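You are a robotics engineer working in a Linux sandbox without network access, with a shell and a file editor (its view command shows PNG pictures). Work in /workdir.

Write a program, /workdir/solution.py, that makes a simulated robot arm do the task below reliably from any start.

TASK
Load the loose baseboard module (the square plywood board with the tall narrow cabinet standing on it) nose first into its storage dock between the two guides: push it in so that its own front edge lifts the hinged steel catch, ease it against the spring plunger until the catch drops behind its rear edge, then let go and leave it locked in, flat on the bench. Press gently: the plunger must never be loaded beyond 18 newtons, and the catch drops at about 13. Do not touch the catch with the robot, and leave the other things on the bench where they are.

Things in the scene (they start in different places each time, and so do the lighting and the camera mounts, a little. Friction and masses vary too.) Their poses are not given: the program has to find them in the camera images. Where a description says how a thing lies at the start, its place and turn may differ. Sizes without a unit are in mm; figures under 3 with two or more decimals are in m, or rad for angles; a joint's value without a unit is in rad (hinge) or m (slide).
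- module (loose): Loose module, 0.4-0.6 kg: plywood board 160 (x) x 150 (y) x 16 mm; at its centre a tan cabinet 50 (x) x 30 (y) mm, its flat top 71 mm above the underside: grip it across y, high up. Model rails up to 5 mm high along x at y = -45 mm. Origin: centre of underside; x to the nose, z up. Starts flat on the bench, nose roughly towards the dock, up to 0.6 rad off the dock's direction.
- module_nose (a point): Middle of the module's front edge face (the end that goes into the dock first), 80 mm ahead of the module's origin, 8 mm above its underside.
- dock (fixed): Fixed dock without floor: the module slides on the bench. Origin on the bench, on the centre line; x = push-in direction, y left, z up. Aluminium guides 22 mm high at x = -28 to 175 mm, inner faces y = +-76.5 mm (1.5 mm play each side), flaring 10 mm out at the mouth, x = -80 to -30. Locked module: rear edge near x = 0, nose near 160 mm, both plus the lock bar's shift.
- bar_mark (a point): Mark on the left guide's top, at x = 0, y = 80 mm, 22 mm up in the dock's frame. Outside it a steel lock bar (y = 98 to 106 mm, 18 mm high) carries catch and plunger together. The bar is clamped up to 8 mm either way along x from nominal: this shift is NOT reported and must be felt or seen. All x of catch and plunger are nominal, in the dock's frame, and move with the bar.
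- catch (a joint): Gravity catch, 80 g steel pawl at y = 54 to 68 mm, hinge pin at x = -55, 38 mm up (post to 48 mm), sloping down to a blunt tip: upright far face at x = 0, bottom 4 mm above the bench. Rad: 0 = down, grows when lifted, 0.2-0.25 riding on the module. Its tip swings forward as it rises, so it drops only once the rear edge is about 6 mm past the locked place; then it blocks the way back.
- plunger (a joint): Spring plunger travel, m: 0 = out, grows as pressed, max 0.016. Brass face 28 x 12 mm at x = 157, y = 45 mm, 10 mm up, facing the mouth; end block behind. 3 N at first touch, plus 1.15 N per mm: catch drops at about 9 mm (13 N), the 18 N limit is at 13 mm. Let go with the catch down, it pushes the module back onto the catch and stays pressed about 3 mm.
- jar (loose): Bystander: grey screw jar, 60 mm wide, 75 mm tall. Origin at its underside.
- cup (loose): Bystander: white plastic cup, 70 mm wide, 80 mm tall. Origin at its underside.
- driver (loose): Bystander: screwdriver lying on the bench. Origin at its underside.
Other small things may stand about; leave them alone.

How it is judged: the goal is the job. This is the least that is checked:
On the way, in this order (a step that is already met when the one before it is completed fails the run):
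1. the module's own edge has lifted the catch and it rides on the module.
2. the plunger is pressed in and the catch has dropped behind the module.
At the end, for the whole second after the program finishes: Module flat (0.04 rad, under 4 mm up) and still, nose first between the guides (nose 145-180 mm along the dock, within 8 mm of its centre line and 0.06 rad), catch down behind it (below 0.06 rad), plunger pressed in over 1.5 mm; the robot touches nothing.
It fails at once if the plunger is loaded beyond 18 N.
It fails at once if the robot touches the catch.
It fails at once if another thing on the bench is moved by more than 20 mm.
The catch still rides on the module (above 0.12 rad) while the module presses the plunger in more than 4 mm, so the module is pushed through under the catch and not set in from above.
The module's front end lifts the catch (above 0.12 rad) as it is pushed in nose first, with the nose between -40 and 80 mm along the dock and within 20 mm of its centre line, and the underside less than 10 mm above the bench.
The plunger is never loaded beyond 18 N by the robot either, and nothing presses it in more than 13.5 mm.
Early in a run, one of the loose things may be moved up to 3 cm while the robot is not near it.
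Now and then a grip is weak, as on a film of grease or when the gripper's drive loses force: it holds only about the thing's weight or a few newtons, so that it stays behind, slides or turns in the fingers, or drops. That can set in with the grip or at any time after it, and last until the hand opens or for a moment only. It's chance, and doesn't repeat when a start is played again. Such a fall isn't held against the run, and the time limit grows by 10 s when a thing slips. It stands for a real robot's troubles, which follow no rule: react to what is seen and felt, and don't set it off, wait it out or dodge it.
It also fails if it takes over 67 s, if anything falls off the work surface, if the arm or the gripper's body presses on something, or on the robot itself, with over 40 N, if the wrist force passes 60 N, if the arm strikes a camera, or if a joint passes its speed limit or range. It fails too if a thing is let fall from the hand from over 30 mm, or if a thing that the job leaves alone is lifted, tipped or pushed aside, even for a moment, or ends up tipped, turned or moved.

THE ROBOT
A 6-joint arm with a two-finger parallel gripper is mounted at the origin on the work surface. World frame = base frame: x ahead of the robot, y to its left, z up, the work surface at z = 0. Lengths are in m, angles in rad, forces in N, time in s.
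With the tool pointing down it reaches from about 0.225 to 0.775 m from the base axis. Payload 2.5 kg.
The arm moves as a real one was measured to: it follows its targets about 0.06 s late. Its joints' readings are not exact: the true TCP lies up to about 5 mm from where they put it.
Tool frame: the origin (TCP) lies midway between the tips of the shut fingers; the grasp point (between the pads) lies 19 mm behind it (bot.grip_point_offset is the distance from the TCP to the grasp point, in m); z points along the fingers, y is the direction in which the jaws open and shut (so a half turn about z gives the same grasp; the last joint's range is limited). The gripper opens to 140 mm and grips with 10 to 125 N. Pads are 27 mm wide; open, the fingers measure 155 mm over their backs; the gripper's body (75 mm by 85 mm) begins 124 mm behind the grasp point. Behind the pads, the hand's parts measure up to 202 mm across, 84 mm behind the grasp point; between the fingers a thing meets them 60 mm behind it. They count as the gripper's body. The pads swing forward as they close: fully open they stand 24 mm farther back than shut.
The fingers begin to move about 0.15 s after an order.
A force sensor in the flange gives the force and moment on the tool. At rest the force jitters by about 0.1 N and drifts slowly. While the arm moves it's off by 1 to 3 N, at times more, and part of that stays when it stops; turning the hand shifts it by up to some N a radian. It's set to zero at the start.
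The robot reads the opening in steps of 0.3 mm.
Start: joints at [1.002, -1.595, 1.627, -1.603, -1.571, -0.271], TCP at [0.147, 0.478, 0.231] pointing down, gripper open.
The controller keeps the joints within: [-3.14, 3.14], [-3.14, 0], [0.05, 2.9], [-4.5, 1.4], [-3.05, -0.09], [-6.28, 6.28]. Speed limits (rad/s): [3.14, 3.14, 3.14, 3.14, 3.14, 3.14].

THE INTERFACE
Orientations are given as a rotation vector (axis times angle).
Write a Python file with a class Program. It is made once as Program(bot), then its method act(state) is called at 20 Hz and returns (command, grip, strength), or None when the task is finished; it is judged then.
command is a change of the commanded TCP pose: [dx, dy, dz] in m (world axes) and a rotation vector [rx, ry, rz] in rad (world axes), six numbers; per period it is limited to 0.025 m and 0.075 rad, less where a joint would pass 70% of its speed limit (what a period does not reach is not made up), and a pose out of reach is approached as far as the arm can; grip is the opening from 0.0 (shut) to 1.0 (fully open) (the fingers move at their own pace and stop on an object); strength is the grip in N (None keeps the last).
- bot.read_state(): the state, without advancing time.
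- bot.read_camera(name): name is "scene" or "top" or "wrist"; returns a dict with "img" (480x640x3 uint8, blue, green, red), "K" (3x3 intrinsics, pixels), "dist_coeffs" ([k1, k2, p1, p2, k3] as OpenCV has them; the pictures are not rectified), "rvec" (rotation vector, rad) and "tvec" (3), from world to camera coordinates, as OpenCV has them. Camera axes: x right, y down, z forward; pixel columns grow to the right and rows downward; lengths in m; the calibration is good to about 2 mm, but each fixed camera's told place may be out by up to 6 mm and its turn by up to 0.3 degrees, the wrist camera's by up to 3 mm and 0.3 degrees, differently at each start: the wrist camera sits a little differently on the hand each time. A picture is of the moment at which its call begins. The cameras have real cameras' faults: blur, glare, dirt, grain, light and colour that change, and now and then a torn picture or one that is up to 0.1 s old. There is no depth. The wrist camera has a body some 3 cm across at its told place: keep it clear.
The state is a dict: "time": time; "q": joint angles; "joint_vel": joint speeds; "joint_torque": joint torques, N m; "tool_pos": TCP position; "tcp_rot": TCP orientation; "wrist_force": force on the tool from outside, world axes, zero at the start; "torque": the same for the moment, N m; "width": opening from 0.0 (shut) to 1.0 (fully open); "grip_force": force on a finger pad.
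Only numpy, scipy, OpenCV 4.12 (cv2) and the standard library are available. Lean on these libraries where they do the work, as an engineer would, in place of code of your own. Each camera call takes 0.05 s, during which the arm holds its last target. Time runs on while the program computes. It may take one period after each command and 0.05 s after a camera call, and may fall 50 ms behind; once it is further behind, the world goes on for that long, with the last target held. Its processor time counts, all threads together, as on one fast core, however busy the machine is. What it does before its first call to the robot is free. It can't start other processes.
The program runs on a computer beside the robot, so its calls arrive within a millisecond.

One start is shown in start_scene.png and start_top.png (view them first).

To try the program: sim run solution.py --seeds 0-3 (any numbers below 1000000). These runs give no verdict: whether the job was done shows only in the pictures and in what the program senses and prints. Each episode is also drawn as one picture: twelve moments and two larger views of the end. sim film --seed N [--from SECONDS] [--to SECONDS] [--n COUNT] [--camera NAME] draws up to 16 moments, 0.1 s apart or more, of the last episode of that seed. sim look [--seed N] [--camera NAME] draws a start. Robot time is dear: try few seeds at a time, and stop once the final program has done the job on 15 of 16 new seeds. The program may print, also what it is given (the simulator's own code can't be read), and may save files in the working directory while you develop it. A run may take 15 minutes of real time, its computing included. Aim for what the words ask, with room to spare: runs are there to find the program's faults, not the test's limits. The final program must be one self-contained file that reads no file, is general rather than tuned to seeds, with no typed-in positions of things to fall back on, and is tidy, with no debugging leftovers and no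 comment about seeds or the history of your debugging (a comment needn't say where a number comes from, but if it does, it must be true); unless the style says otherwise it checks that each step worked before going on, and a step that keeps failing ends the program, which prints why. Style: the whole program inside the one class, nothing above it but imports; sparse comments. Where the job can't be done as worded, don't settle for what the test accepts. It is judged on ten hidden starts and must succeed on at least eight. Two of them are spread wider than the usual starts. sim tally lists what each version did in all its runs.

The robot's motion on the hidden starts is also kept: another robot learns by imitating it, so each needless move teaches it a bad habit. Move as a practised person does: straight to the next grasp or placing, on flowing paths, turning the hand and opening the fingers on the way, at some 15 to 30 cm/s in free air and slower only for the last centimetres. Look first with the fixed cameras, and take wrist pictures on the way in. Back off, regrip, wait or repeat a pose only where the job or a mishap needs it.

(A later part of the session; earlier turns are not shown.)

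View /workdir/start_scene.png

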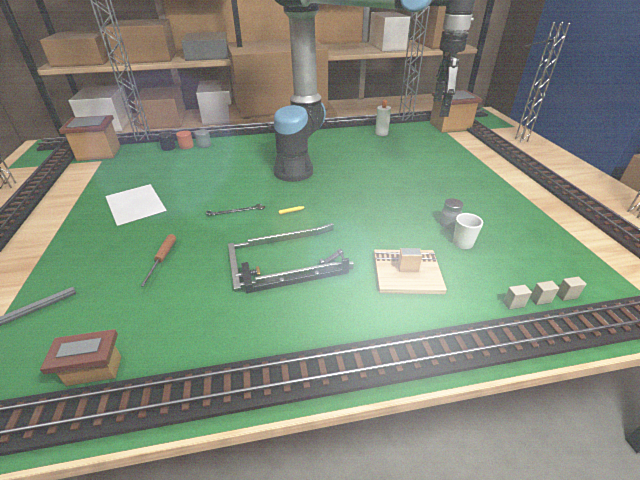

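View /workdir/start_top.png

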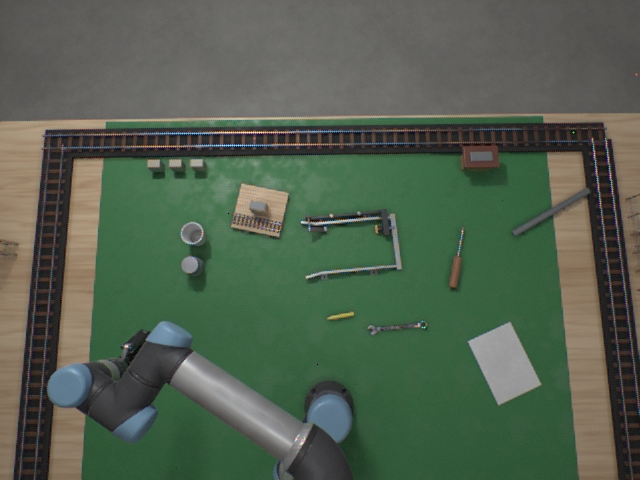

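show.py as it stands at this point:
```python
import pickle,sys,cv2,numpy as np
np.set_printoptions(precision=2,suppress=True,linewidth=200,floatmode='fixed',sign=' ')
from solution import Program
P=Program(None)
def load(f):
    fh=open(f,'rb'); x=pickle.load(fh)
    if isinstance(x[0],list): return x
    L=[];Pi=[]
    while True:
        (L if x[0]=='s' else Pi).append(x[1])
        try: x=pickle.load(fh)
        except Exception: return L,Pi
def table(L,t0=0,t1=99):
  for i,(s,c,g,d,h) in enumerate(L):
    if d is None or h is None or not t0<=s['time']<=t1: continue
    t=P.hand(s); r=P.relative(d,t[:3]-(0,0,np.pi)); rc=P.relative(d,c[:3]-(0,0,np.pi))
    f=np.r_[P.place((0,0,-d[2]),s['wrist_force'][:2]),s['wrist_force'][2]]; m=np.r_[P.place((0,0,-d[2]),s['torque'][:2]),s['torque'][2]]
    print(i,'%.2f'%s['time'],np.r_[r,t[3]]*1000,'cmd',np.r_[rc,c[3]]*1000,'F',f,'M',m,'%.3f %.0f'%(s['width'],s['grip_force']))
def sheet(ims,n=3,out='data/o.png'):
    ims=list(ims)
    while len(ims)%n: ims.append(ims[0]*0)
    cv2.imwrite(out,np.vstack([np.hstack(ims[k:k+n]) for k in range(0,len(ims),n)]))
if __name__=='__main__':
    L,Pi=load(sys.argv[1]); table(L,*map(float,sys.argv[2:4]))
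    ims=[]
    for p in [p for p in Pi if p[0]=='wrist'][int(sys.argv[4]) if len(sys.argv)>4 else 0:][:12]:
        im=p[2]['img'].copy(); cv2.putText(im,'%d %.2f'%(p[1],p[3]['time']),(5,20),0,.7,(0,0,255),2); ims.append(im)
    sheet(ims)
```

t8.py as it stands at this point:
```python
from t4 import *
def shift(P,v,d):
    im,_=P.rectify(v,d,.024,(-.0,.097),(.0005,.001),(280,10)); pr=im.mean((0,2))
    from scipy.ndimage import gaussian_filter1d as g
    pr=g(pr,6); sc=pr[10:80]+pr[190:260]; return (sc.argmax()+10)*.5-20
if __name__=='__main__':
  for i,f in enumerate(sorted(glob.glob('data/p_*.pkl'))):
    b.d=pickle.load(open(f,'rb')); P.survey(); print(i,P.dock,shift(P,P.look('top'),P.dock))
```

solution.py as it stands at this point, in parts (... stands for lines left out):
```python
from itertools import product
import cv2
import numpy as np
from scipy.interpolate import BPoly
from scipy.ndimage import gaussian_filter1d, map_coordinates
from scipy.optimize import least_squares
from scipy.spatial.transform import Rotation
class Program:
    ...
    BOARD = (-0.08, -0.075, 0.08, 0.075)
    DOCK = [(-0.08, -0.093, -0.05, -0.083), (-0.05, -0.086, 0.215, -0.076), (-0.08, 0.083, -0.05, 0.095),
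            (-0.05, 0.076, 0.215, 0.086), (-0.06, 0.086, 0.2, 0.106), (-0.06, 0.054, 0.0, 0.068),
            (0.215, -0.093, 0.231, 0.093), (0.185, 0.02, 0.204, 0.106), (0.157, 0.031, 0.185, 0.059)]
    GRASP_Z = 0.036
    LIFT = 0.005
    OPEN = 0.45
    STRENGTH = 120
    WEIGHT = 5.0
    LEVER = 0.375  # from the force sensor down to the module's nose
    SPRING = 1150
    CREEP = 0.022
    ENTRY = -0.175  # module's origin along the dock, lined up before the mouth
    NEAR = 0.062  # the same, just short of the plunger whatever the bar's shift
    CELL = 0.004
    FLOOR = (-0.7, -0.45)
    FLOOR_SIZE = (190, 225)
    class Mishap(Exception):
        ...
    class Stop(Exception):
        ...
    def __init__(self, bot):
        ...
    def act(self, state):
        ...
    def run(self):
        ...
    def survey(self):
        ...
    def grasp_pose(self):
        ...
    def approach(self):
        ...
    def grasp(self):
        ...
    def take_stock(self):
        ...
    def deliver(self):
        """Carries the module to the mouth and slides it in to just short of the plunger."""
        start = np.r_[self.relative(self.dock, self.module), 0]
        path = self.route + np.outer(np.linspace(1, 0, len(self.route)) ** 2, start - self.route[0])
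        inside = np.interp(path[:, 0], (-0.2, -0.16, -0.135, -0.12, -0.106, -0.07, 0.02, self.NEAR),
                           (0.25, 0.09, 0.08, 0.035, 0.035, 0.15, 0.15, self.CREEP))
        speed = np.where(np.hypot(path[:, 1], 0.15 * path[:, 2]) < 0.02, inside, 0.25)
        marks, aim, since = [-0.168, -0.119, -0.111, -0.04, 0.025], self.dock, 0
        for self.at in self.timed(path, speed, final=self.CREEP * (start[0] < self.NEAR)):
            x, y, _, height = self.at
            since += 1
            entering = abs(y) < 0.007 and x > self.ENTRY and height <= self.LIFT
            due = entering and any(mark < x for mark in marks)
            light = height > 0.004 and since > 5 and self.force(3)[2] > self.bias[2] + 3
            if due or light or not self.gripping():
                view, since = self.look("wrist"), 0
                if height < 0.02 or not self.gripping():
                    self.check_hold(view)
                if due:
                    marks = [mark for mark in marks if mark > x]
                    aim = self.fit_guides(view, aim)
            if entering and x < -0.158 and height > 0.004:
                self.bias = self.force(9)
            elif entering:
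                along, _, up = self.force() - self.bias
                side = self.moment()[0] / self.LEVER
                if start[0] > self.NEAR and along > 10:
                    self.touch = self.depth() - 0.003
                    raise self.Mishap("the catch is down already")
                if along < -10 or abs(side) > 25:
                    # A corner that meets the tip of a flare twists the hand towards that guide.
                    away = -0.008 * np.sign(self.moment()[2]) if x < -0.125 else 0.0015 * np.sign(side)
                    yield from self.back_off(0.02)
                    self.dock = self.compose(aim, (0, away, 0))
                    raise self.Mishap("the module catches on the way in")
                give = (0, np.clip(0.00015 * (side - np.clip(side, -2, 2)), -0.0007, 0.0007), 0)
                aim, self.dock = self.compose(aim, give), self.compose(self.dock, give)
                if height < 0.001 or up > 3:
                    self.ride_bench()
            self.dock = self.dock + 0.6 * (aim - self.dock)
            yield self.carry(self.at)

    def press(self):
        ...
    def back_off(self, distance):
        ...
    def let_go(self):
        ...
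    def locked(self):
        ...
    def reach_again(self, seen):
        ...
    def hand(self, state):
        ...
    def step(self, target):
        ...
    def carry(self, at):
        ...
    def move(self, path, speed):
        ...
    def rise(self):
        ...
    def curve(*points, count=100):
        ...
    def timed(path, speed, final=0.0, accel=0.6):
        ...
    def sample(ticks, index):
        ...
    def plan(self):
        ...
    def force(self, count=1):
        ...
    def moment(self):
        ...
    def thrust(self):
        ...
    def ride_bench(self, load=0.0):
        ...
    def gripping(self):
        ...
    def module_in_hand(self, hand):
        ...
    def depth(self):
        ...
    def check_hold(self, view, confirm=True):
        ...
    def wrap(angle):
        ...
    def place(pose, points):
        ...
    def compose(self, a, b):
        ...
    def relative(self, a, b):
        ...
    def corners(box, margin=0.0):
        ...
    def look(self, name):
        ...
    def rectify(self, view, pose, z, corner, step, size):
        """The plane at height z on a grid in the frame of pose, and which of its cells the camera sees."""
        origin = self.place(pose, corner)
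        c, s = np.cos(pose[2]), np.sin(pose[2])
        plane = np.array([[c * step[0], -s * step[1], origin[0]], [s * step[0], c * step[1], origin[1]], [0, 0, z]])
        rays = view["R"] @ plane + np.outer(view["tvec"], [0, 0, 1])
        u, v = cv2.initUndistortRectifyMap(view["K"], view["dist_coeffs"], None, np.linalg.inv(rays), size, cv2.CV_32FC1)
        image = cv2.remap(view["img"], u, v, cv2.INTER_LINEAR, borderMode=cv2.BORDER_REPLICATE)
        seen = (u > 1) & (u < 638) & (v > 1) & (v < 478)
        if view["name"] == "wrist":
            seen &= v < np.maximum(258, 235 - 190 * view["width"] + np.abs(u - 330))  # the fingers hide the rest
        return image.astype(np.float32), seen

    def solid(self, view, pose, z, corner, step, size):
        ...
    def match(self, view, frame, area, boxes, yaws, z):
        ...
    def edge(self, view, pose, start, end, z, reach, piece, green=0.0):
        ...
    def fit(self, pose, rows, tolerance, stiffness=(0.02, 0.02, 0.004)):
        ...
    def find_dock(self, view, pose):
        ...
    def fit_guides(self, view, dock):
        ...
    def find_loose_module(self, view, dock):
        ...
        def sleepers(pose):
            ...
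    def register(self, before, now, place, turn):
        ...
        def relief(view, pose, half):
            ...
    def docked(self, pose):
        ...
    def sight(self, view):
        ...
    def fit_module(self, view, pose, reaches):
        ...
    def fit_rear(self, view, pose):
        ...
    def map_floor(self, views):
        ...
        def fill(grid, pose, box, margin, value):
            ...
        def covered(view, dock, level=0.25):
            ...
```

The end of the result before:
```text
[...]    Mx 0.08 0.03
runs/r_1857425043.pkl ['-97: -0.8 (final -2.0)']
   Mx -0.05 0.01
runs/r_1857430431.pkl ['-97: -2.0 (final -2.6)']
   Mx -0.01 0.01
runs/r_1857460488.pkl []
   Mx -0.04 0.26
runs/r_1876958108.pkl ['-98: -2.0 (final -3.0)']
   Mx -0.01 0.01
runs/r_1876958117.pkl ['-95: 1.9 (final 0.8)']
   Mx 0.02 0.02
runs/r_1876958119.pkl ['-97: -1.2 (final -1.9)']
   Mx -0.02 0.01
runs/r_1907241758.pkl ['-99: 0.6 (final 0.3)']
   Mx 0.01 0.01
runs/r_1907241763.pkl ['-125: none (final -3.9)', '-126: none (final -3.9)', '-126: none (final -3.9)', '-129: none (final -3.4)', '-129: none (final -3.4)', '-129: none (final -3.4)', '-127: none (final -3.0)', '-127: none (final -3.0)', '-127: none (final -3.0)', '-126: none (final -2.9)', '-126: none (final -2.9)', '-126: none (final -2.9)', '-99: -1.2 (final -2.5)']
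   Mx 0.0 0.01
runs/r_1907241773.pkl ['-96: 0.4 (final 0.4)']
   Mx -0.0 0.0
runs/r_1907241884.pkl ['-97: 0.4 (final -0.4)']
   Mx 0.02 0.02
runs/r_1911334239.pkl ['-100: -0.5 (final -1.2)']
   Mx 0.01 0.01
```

```bash
cd /workdir; cat solution.py wrap.txt > dev.py; 
cat dev.py - > devA.py <<'E'
_B2=Program
class Program(_B2):
    _blind=0; _done=False
    def gripping(self): return True if self._blind else super().gripping()
    def check_hold(self,*a): return True if self._blind else super().check_hold(*a)
    def act(self,s):
        r=super().act(s)
        if not self._done and hasattr(self,'at') and self.at[0]>-.33: self._done=True; self._blind=8
        if self._blind:
            self._blind-=1; r=(r[0],.3,r[2])
        return r
E
cat dev.py - > devB.py <<'E'
_B2=Program
class Program(_B2):
    _weak=0
    def gripping(self): return 0.15 < self.state["width"] < 0.25 if self._weak==1 else super().gripping()
    def map_floor(self,v):
        super().map_floor(v); self.floor[:,int((-.27+.7)/.004):int((-.262+.7)/.004)]=0
    def act(self,s):
        r=super().act(s)
        if self._weak==0 and hasattr(self,'_t') and self._t[-1][0]-self._t[0][0]>9: self._weak=1
        if self._weak==1 and r:
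            if self.grip>0: self._weak=2
            else: r=(r[0],.215,10)
        return r
E
sim run dev.py --seeds 11; sim run devA.py --seeds 4; sim run devB.py --seeds 7
```

```text
seed 11: ran (13.45 s)
  peaks (forces smoothed over 0.04 s; joint_speed as a share of its limit): {'wrist_N': 17.39, 'joint_speed': 0.34}
  printed:
    LOG runs/r_1927694904.pkl
    nudge [0. 0.] 0.76
    t 8.8 load 14.2 touch 0.0 deepest 73.80 rest 67.65 guides [0.0, 0.0, -2.5, -0.9, -0.4]
    Gripping again: the plunger will not go in: 14 N after 0.4 mm
    t 11.2 load 14.5 touch 0.0 deepest 73.57 rest 67.43 guides [0.0, 0.0, -2.5, -0.9, -0.4, -0.3]
    Stopped: the plunger will not go in: 14 N after 0.6 mm (after 2 grasps)
seed 11 drawn, picture: /workdir/pics/film_36_11.png
1 run
seed 4: ran (17.51 s, 0.06 s of it while the program computed)
  peaks (forces smoothed over 0.04 s; joint_speed as a share of its limit): {'wrist_N': 16.7, 'joint_speed': 0.31}
  printed:
    LOG runs/r_1932152588.pkl
    nudge [0. 0.] 0.74
    Gripping again: the module slips in the fingers
    t 15.3 load 15.2 touch 81.9 deepest 10.71 rest 2.43 guides [0.0, 0.0, 0.6, -0.9, -0.1]
    The module is locked in its dock.
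seed 4 drawn, picture: /workdir/pics/film_37_4.png
1 run
seed 7: ran (17.86 s, 0.06 s of it while the program computed)
  peaks (forces smoothed over 0.04 s; joint_speed as a share of its limit): {'wrist_N': 16.95, 'joint_speed': 0.23}
  printed:
    LOG runs/r_1937805256.pkl
    nudge [0. 0.] 0.79
    t 11.5 load 10.0 touch 0.0 deepest 87.97 rest 74.64 guides [0.0, 0.0, -3.5, -0.9, -0.5]
    Gripping again: the module slips in the fingers
    t 15.7 load 15.2 touch 75.7 deepest 10.65 rest 2.37 guides [0.0, 0.0, -3.5, -0.9, -0.5, -0.5]
    The module is locked in its dock.
seed 7 drawn, picture: /workdir/pics/film_38_7.png
1 run
```

View /workdir/pics/film_37_4.png

View /workdir/pics/film_38_7.png

```bash
cd /workdir; python3 show.py runs/r_1927694904.pkl 4.6 6.2; python3 show.py runs/r_1937805256.pkl 10 12;  python3 - <<'E'
from show import *
L,Pi=load('runs/r_1927694904.pkl'); ims=[]
for p in Pi:
    if p[0]=='wrist' and p[5] is not None and -.14<P.relative(p[4],p[2]['hand'])[0]<-.1:
        print(P.relative(p[4],p[2]['hand'])); im=p[2]['img'].copy()
        for u in range(640): im[min(479,int(max(258,198+abs(u-330)))),u]=(0,0,255)
        ims.append(cv2.resize(im[280:420,110:550],None,fx=3,fy=3))
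sheet(ims,1)
E
```

View /workdir/data/o.png

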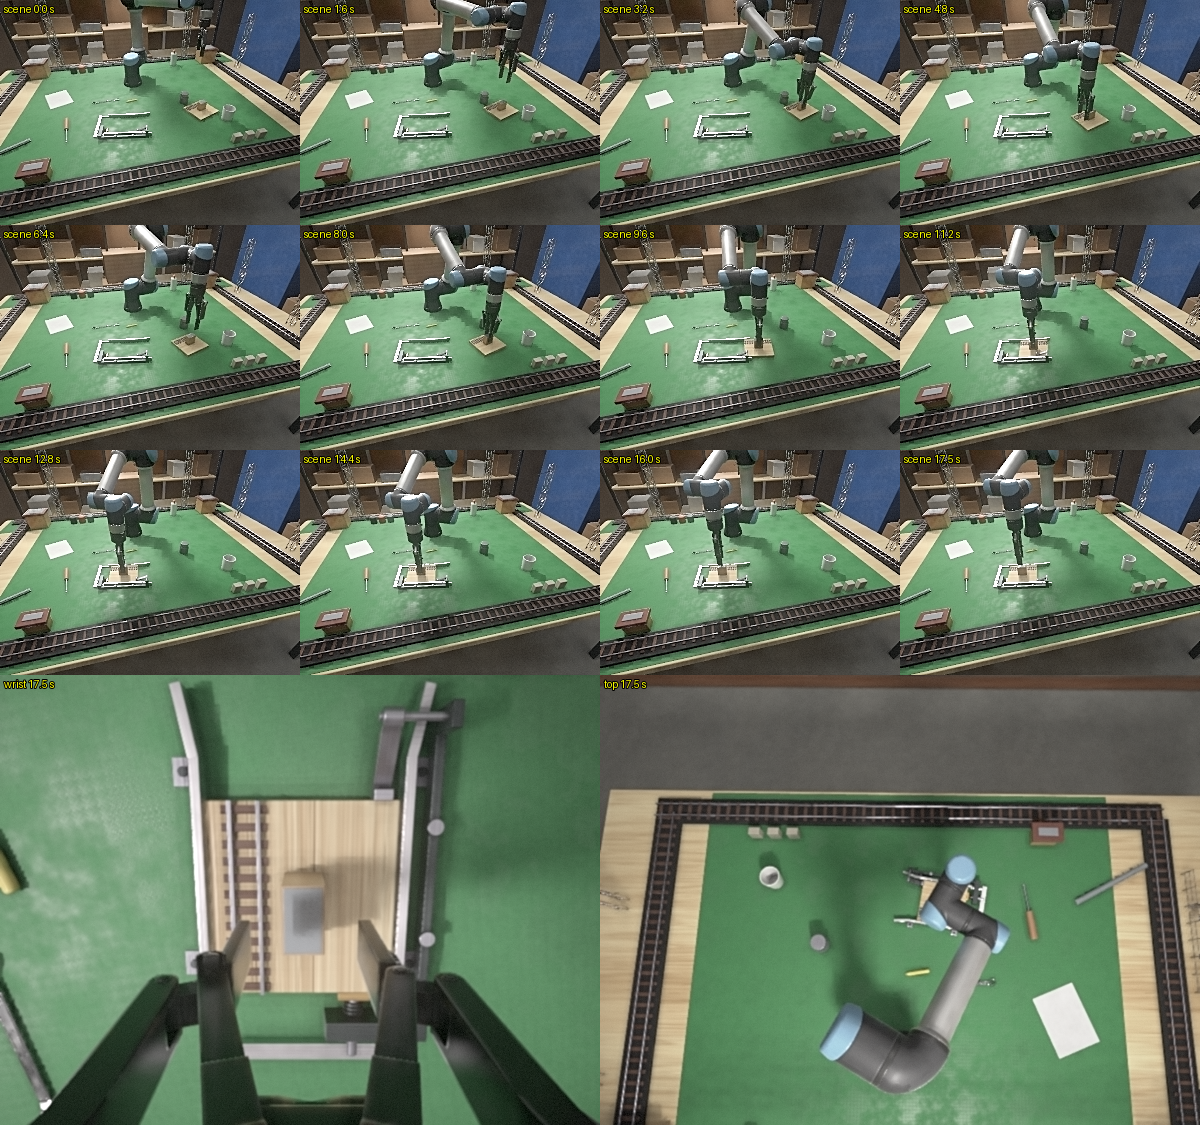

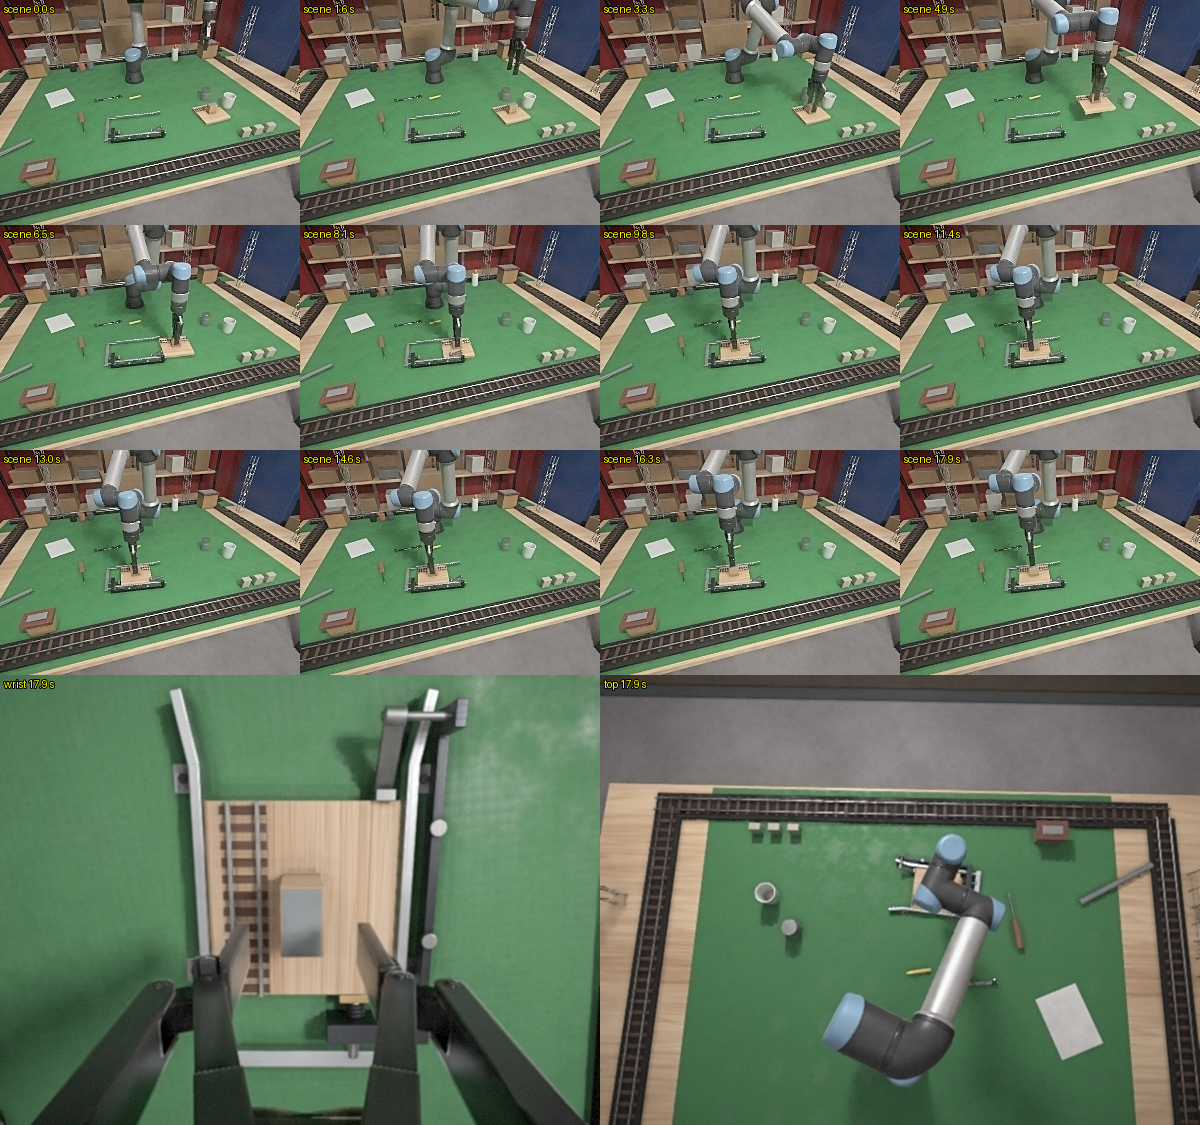

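```text
80 4.60 [-154.82   -0.96    0.31   40.39] cmd [-145.69   -0.69    0.38   40.12] F [-0.20 -0.85 -3.60] M [ 0.00 -0.06  0.01] 0.190 117
81 4.65 [-150.45   -0.98    0.31   40.12] cmd [-141.52   -0.70    0.39   39.85] F [ 0.02  0.76 -4.46] M [ 0.00 -0.06 -0.01] 0.190 117
82 4.70 [-146.18   -1.00    0.34   39.84] cmd [-137.43   -0.71    0.40   39.58] F [ 0.11  0.80 -4.60] M [ 0.01 -0.06 -0.03] 0.190 117
83 4.75 [-141.99   -1.01    0.34   39.57] cmd [-133.45   -0.72    0.41   39.33] F [-1.24  0.37 -4.93] M [-0.00 -0.07  0.00] 0.190 117
84 4.80 [-137.90   -1.02    0.35   39.31] cmd [-129.88   -0.73    0.41   39.10] F [-0.70  0.25 -3.58] M [ 0.00 -0.05 -0.01] 0.190 117
85 4.85 [-133.96   -1.03    0.35   39.05] cmd [-126.77   -0.73    0.42   38.90] F [ 0.45  0.88 -3.46] M [-0.00 -0.07 -0.01] 0.190 117
86 4.90 [-130.34   -1.03    0.32   38.83] cmd [-124.10   -0.74    0.42   38.73] F [-0.21 -0.39 -4.44] M [-0.01 -0.12  0.00] 0.190 117
87 4.95 [-127.17   -1.01    0.28   38.65] cmd [-121.81   -0.74    0.42   38.58] F [ 0.96  1.12 -5.16] M [ 0.00 -0.10  0.00] 0.190 117
88 5.00 [-124.43   -1.05    0.28   38.44] cmd [-119.87   -0.75    0.43   38.46] F [ 1.96  0.44 -4.01] M [ 0.00 -0.10 -0.00] 0.190 117
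89 5.05 [-122.09   -1.06    0.28   38.30] cmd [-118.07   -0.75    0.43   38.34] F [ 0.93  0.27 -4.00] M [-0.01 -0.10 -0.01] 0.190 117
90 5.15 [-119.56   -1.07    0.19   38.13] cmd [-116.32   -0.76    0.43   38.23] F [-0.84 -0.22 -3.57] M [-0.00  0.12 -0.00] 0.190 117
91 5.20 [-118.23   -1.06    0.43   38.05] cmd [-114.57   -0.76    0.44   38.12] F [-0.07  0.40 -3.89] M [-0.00  0.01 -0.01] 0.190 117
92 5.25 [-116.53   -1.08    0.47   37.93] cmd [-112.83   -0.76    0.44   38.01] F [ 0.30  0.61 -3.71] M [-0.01 -0.03 -0.01] 0.190 118
93 5.30 [-114.79   -1.08    0.45   37.82] cmd [-111.08   -0.77    0.44   37.89] F [-0.09 -0.09 -4.00] M [ 0.01 -0.05 -0.00] 0.190 118
94 5.35 [-113.04    0.40    0.43   37.71] cmd [-109.33   -0.77    0.44   37.78] F [-0.03 -0.36 -3.99] M [ 0.01 -0.05  0.00] 0.190 118
95 5.45 [-110.84    0.77    0.28   37.55] cmd [-107.59   -0.77    0.45   37.67] F [-0.90  1.30 -3.89] M [ 0.19  0.34  0.04] 0.190 117
96 5.50 [-109.56   -0.02    0.50   37.42] cmd [-105.82   -0.78    0.45   37.56] F [-0.67  0.42 -4.53] M [-0.05  0.20  0.03] 0.190 117
97 5.55 [-107.88   -0.62    0.58   37.36] cmd [-103.93   -0.78    0.45   37.43] F [-0.95  0.17 -4.10] M [-0.07  0.15  0.03] 0.190 117
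98 5.60 [-106.11   -0.96    0.58   37.23] cmd [-101.82   -0.78    0.45   37.30] F [ 0.23  0.18 -4.16] M [-0.06  0.15  0.02] 0.190 117
99 5.65 [-104.22   -1.08    0.56   37.11] cmd [-99.33  -0.79   0.46  37.14] F [-1.10  0.63 -4.63] M [-0.03  0.18  0.01] 0.190 117
100 5.70 [-102.10   -1.13    0.59   36.98] cmd [-96.40  -0.79   0.46  36.83] F [ 0.86  0.29 -4.86] M [-0.04  0.17  0.01] 0.190 117
101 5.75 [-99.65  -1.14   0.61  36.81] cmd [-93.01  -0.80   0.47  36.53] F [ 0.35  0.55 -3.89] M [-0.02  0.18  0.01] 0.190 117
102 5.80 [-96.78  -1.15   0.62  36.54] cmd [-88.96  -0.81   0.47  36.21] F [ 0.62  0.64 -4.62] M [-0.03  0.18  0.01] 0.190 117
103 5.85 [-93.44  -1.13   0.65  36.26] cmd [-84.24  -0.81   0.48  36.22] F [-0.14  0.80 -1.52] M [-0.21  0.37 -0.05] 0.190 118
104 5.90 [-89.63  -0.93   0.71  36.19] cmd [-78.71  -0.82   0.48  36.48] F [-3.16  1.10  2.81] M [-0.32  0.82 -0.09] 0.190 118
105 5.95 [-85.00  -0.89   0.75  36.22] cmd [-72.20  -0.83   0.49  36.58] F [-1.97  1.56 -0.31] M [-0.23  0.59 -0.09] 0.190 118
106 6.00 [-79.45  -1.04   0.79  36.28] cmd [-64.81  -0.84   0.50  36.56] F [-1.67  0.47 -2.80] M [-0.18  0.30 -0.05] 0.190 118
107 6.05 [-73.02  -1.09   0.83  36.33] cmd [-57.31  -0.86   0.51  36.50] F [-0.23  0.17 -3.49] M [-0.10  0.24 -0.03] 0.190 118
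108 6.10 [-65.85  -1.12   0.81  36.30] cmd [-49.81  -0.86   0.52  36.52] F [ 0.42 -0.75 -2.09] M [-0.14  0.17 -0.03] 0.190 118
109 6.15 [-58.38  -1.10   0.71  36.29] cmd [-42.31  -0.87   0.52  36.59] F [-1.03  0.84 -0.91] M [-0.15  0.20 -0.06] 0.190 118
110 6.20 [-50.87  -0.72   3.65  36.32] cmd [-34.81  -0.88   0.53  36.61] F [-1.04 -0.27 -1.91] M [-0.17  0.20 -0.06] 0.190 118
180 10.01 [75.80  0.61 -1.84 36.35] cmd [78.29  0.83 -1.92 36.62] F [-2.87  0.18 -1.23] M [-0.19  0.25 -0.09] 0.190 118
181 10.06 [76.53  0.62 -1.66 36.39] cmd [79.04  0.83 -1.92 36.72] F [-6.72 -0.45  1.31] M [-0.54  1.58 -0.04] 0.190 118
182 10.11 [77.37  0.61 -1.51 36.44] cmd [79.79  0.83 -1.92 36.80] F [-7.03 -1.48  1.01] M [-0.61  1.78  0.00] 0.190 118
183 10.16 [78.08  0.60 -1.42 36.52] cmd [80.54  0.83 -1.92 36.84] F [-7.44 -1.52  0.24] M [-0.62  2.02  0.02] 0.190 118
184 10.26 [78.88  0.56 -1.32 36.57] cmd [81.29  0.83 -1.92 36.84] F [-8.70 -1.85 -0.33] M [-0.61  2.34  0.05] 0.190 118
185 10.31 [79.36  0.57 -1.18 36.60] cmd [82.04  0.83 -1.92 36.88] F [-8.77 -1.84  0.48] M [-0.67  2.47  0.08] 0.190 118
186 10.36 [79.99  0.55 -1.11 36.61] cmd [82.79  0.83 -1.92 36.94] F [-9.06 -1.85  1.09] M [-0.76  2.74  0.07] 0.190 118
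187 10.41 [80.64  0.55 -1.05 36.64] cmd [83.54  0.83 -1.92 37.03] F [-9.94 -2.32  1.78] M [-0.83  2.97  0.09] 0.190 118
188 10.46 [81.28  0.53 -0.96 36.68] cmd [84.29  0.83 -1.92 37.10] F [-11.22  -2.05   1.79] M [-0.87  3.25  0.10] 0.190 118
189 10.56 [82.07  0.51 -0.87 36.75] cmd [85.04  0.83 -1.92 37.19] F [-12.44  -2.46   2.09] M [-0.90  3.55  0.12] 0.190 118
190 10.61 [82.59  0.44 -0.75 36.71] cmd [85.75  0.83 -1.92 37.17] F [-11.40  -1.54  -0.02] M [-0.61  3.47  0.20] 0.202 62
191 10.66 [83.23  0.44 -0.71 36.75] cmd [86.37  0.83 -1.92 37.17] F [-12.06  -1.84   0.36] M [-0.69  3.72  0.20] 0.202 62
192 10.71 [83.87  0.44 -0.68 36.76] cmd [86.89  0.83 -1.92 37.18] F [-12.42  -2.72   0.75] M [-0.76  3.93  0.22] 0.202 62
193 10.76 [84.68  0.37 -0.81 36.71] cmd [87.64  0.83 -1.92 37.18] F [-6.08 -3.41 -0.71] M [-0.79  1.91  0.04] 0.215 3
194 10.86 [86.18  0.52 -1.36 36.88] cmd [88.39  0.83 -1.92 37.22] F [-5.67 -2.44  0.19] M [-0.54  1.59  0.04] 0.215 3
195 10.91 [86.76  0.52 -1.34 36.90] cmd [89.14  0.83 -1.92 37.26] F [-6.15 -2.21  0.09] M [-0.55  1.60  0.04] 0.215 3
196 10.96 [87.50  0.52 -1.39 36.94] cmd [89.89  0.83 -1.92 37.27] F [-6.26 -1.91 -0.58] M [-0.55  1.59  0.04] 0.215 3
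197 11.01 [88.28  0.53 -1.39 36.98] cmd [90.64  0.83 -1.92 37.29] F [-6.24 -1.26 -0.48] M [-0.55  1.52  0.01] 0.215 3
198 11.06 [89.08  0.53 -1.47 37.01] cmd [90.64  0.83 -1.92 37.29] F [-5.94 -2.12 -0.40] M [-0.57  1.45  0.02] 0.215 2
199 11.21 [90.00  0.53 -1.58 37.04] cmd [90.64  0.83 -1.92 37.29] F [-5.25 -1.70 -0.34] M [-0.57  1.37  0.01] 0.215 2
200 11.26 [90.00  0.53 -1.54 37.04] cmd [90.64  0.83 -1.92 37.29] F [-4.52 -1.69 -0.38] M [-0.56  1.35  0.03] 0.215 2
201 11.31 [90.00  0.53 -1.54 37.04] cmd [90.64  0.83 -1.92 37.29] F [-4.61 -1.70 -0.04] M [-0.55  1.34  0.03] 0.215 2
202 11.36 [90.47  0.75 -1.73 37.20] cmd [90.64  0.83 -1.92 37.29] F [-0.07  0.28  0.17] M [ 0.01 -0.04 -0.00] 0.286 0
203 11.41 [90.61  0.82 -1.85 37.26] cmd [90.64  0.83 -1.92 37.29] F [ 0.48  0.63 -0.40] M [ 0.00 -0.04 -0.01] 0.376 0
204 11.46 [90.63  0.83 -1.89 37.29] cmd [89.86  0.77 -1.25 37.23] F [ 0.27  0.96 -0.47] M [ 0.01 -0.04  0.00] 0.444 0
205 11.56 [90.47  0.83 -1.82 37.28] cmd [ 87.68   0.62   0.60  37.05] F [ 0.87  0.61 -0.06] M [ 0.00 -0.08 -0.01] 0.450 0
206 11.61 [89.76  0.78 -1.22 37.21] cmd [ 84.01   0.35   3.72  36.76] F [ 1.84  0.79  0.37] M [ 0.01 -0.14 -0.00] 0.450 0
207 11.66 [ 87.81   0.65   0.38  37.05] cmd [ 79.60   0.03   7.47  36.40] F [ 0.42 -0.01  0.32] M [-0.00 -0.14 -0.01] 0.450 0
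208 11.71 [ 84.47   0.39   3.17  36.77] cmd [76.52 -0.19 10.08 36.15] F [ 0.32 -0.71  0.72] M [-0.01 -0.09 -0.01] 0.450 0
209 11.76 [ 80.44   0.09   6.64  36.45] cmd [75.11 -0.29 11.29 36.04] F [-0.11 -0.56  0.77] M [-0.04  0.07  0.00] 0.450 0
210 11.81 [77.17 -0.17  9.53 36.18] cmd [74.64 -0.33 11.68 36.00] F [-0.88 -1.07 -0.74] M [-0.05  0.12  0.01] 0.450 0
211 11.86 [75.36 -0.29 11.17 36.06] cmd [74.64 -0.33 11.68 36.00] F [-1.21 -1.17 -0.12] M [-0.05  0.09  0.02] 0.450 0
212 11.91 [74.65 -0.34 11.79 36.01] cmd [74.64 -0.33 11.68 36.00] F [-0.81 -0.93 -0.15] M [-0.03  0.03  0.00] 0.450 0
213 11.96 [74.55 -0.33 11.87 36.01] cmd [74.64 -0.33 11.68 36.00] F [-0.05 -0.82 -0.30] M [-0.02 -0.02  0.01] 0.450 0
[-0.12 -0.00 -3.14]
[-0.11 -0.00 -3.14]
```

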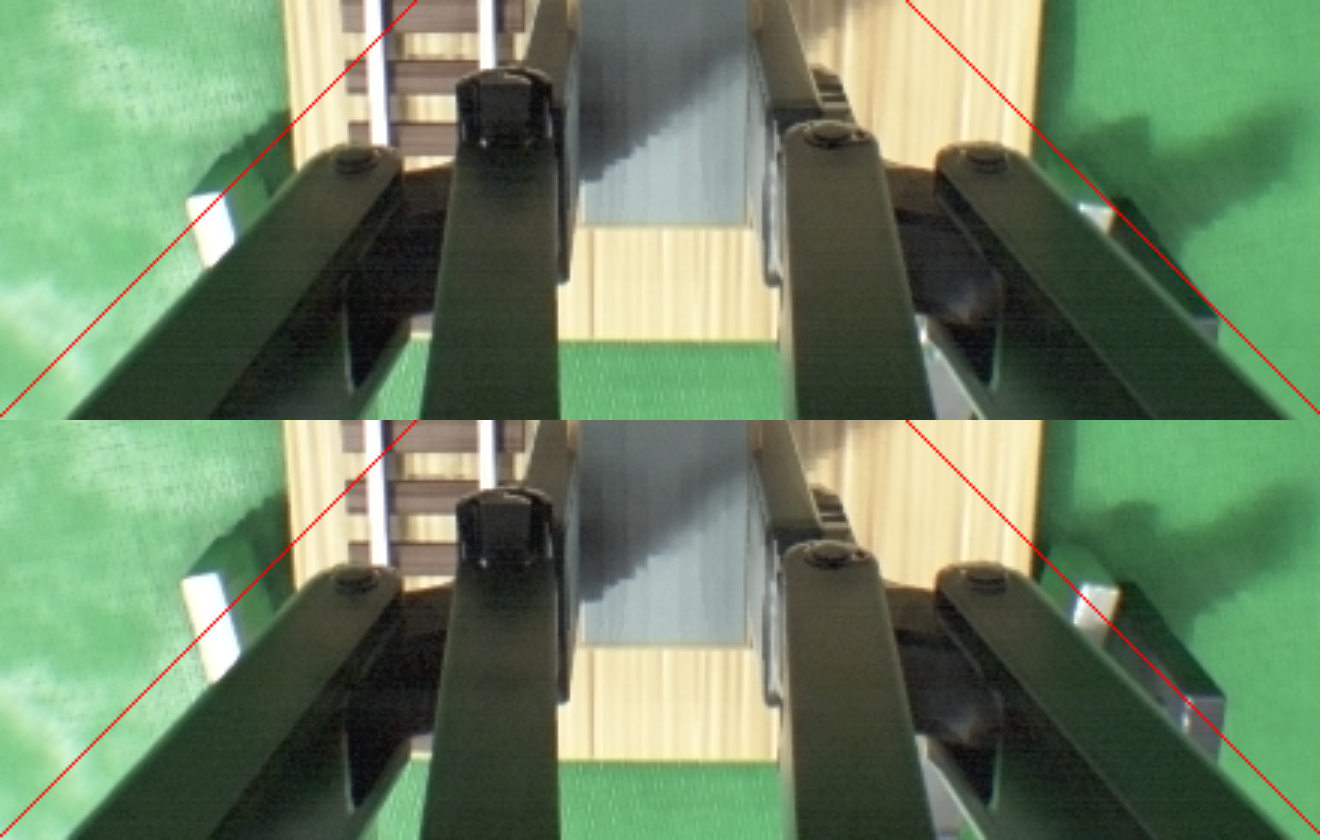

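```bash
cd /workdir; sed -i 's/235 - 190 \* view/247 - 190 * view/; s/-0.168, -0.119, -0.111/-0.168, -0.117, -0.11/' solution.py; cat solution.py wrap.txt > dev.py; sim run dev.py --seeds 100-107 | tee log1.txt | grep -v drawn; cat > summ.py <<'E'
from show import *
from t8 import shift
import re
txt=open(sys.argv[1]).read(); rows=[]
for seed,f in re.findall(r'seed (\d+): .*?LOG (\S+)',txt,re.S):
    L,Pi=load(f); T=[p[2] for p in Pi if p[0]=='top']; W=[p for p in Pi if p[0]=='wrist']; d=P.find_dock(T[0],None)
    t=np.array([l[0]['time'] for l in L]); pos=np.array([l[0]['tool_pos'] for l in L])
    w=P.rectify(W[-1][2],L[-1][3],.016,(-.08,.12),(.001,-.001),(320,240))[0].astype(np.uint8)
    g=lambda v:P.rectify(v,d,0,(-.62,.24),(.002,-.002),(300,240))[0].astype(np.uint8)
    a=g(T[0]); pl=[p for p in Pi if p[0]=='plan'][0][2]
    b=g(T[-1]); c=g(T[-2])
    for p in pl['route'][:110:15]: cv2.polylines(b,[np.int32((P.place(p,P.corners(P.BOARD))-(-.62,.24))/(.002,-.002))],True,(0,0,255) if p[3]<.01 else (255,0,0))
    cv2.putText(a,'%s shift %.1f'%(seed,shift(P,T[0],d)),(5,20),0,.6,(255,255,255),2); rows.append(np.hstack([a,b,w]))
sheet(rows,2)
E
python3 summ.py log1.txt
```

View /workdir/data/o.png

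```text
seed 100: ran (13.91 s, 0.11 s of it while the program computed)
  peaks (forces smoothed over 0.04 s; joint_speed as a share of its limit): {'wrist_N': 16.84, 'joint_speed': 0.25}
  printed:
    LOG runs/r_1947947059.pkl
    nudge [0. 0.] 0.79
    t 11.7 load 15.2 touch 85.8 deepest 10.74 rest 2.42 guides [0.0, 0.8, -0.1, -0.6, -0.3]
    The module is locked in its dock.
seed 101: ran (13.02 s, 0.07 s of it while the program computed)
  peaks (forces smoothed over 0.04 s; joint_speed as a share of its limit): {'wrist_N': 16.49, 'joint_speed': 0.34}
  printed:
    LOG runs/r_1947948237.pkl
    nudge [ 0.5495 -0.8355] 0.75
    t 10.8 load 14.7 touch 76.6 deepest 10.23 rest 2.42 guides [0.0, -2.3, 0.0, -0.4, 0.1]
    The module is locked in its dock.
seed 102: ran (13.28 s, 0.08 s of it while the program computed)
  peaks (forces smoothed over 0.04 s; joint_speed as a share of its limit): {'wrist_N': 16.73, 'joint_speed': 0.24}
  printed:
    LOG runs/r_1947947107.pkl
    nudge [-22.5737  -3.3805] 0.83
    nudge [-22.5731  -3.3844] 0.86
    t 11.1 load 14.9 touch 82.0 deepest 10.75 rest 2.25 guides [0.0, 0.3, 0.0, -0.7, -0.4]
    The module is locked in its dock.
seed 103: ran (13.56 s, 0.11 s of it while the program computed)
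  peaks (forces smoothed over 0.04 s; joint_speed as a share of its limit): {'wrist_N': 16.64, 'joint_speed': 0.42}
  printed:
    LOG runs/r_1947949937.pkl
    nudge [-13.5212 -10.3042] 0.69
    nudge [-13.5219 -10.3033] 0.72
    t 11.4 load 14.7 touch 83.1 deepest 11.24 rest 3.11 guides [0.0, 1.2, -0.1, -0.5, -0.2]
    The module is locked in its dock.
seed 104: ran (13.21 s, 0.06 s of it while the program computed)
  peaks (forces smoothed over 0.04 s; joint_speed as a share of its limit): {'wrist_N': 16.82, 'joint_speed': 0.34}
  printed:
    LOG runs/r_1953019886.pkl
    nudge [0. 0.] 0.86
    t 11.0 load 15.2 touch 77.7 deepest 11.43 rest 2.84 guides [0.0, 1.3, -0.1, -0.8, -0.1]
    The module is locked in its dock.
seed 105: ran (13.15 s)
  peaks (forces smoothed over 0.04 s; joint_speed as a share of its limit): {'wrist_N': 16.87, 'joint_speed': 0.21}
  printed:
    LOG runs/r_1953430016.pkl
    nudge [10.7509 23.9462] 0.7
    nudge [10.7476 23.9476] 0.73
    t 10.9 load 15.1 touch 76.4 deepest 11.05 rest 2.47 guides [0.0, 0.7, -0.0, -0.6, -0.6]
    The module is locked in its dock.
seed 106: ran (13.92 s, 0.07 s of it while the program computed)
  peaks (forces smoothed over 0.04 s; joint_speed as a share of its limit): {'wrist_N': 16.86, 'joint_speed': 0.26}
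  printed:
    LOG runs/r_1953635188.pkl
    nudge [0. 0.] 0.82
    t 11.7 load 15.0 touch 86.3 deepest 11.42 rest 3.04 guides [0.0, 1.3, -0.1, -0.6, -0.5]
    The module is locked in its dock.
seed 107: ran (13.92 s, 0.07 s of it while the program computed)
  peaks (forces smoothed over 0.04 s; joint_speed as a share of its limit): {'wrist_N': 17.07, 'joint_speed': 0.32}
  printed:
    LOG runs/r_1953649502.pkl
    nudge [0. 0.] 0.82
    t 11.7 load 15.4 touch 78.7 deepest 11.18 rest 2.40 guides [0.0, -0.5, -0.1, -0.6, -0.4]
    The module is locked in its dock.
8 run
```

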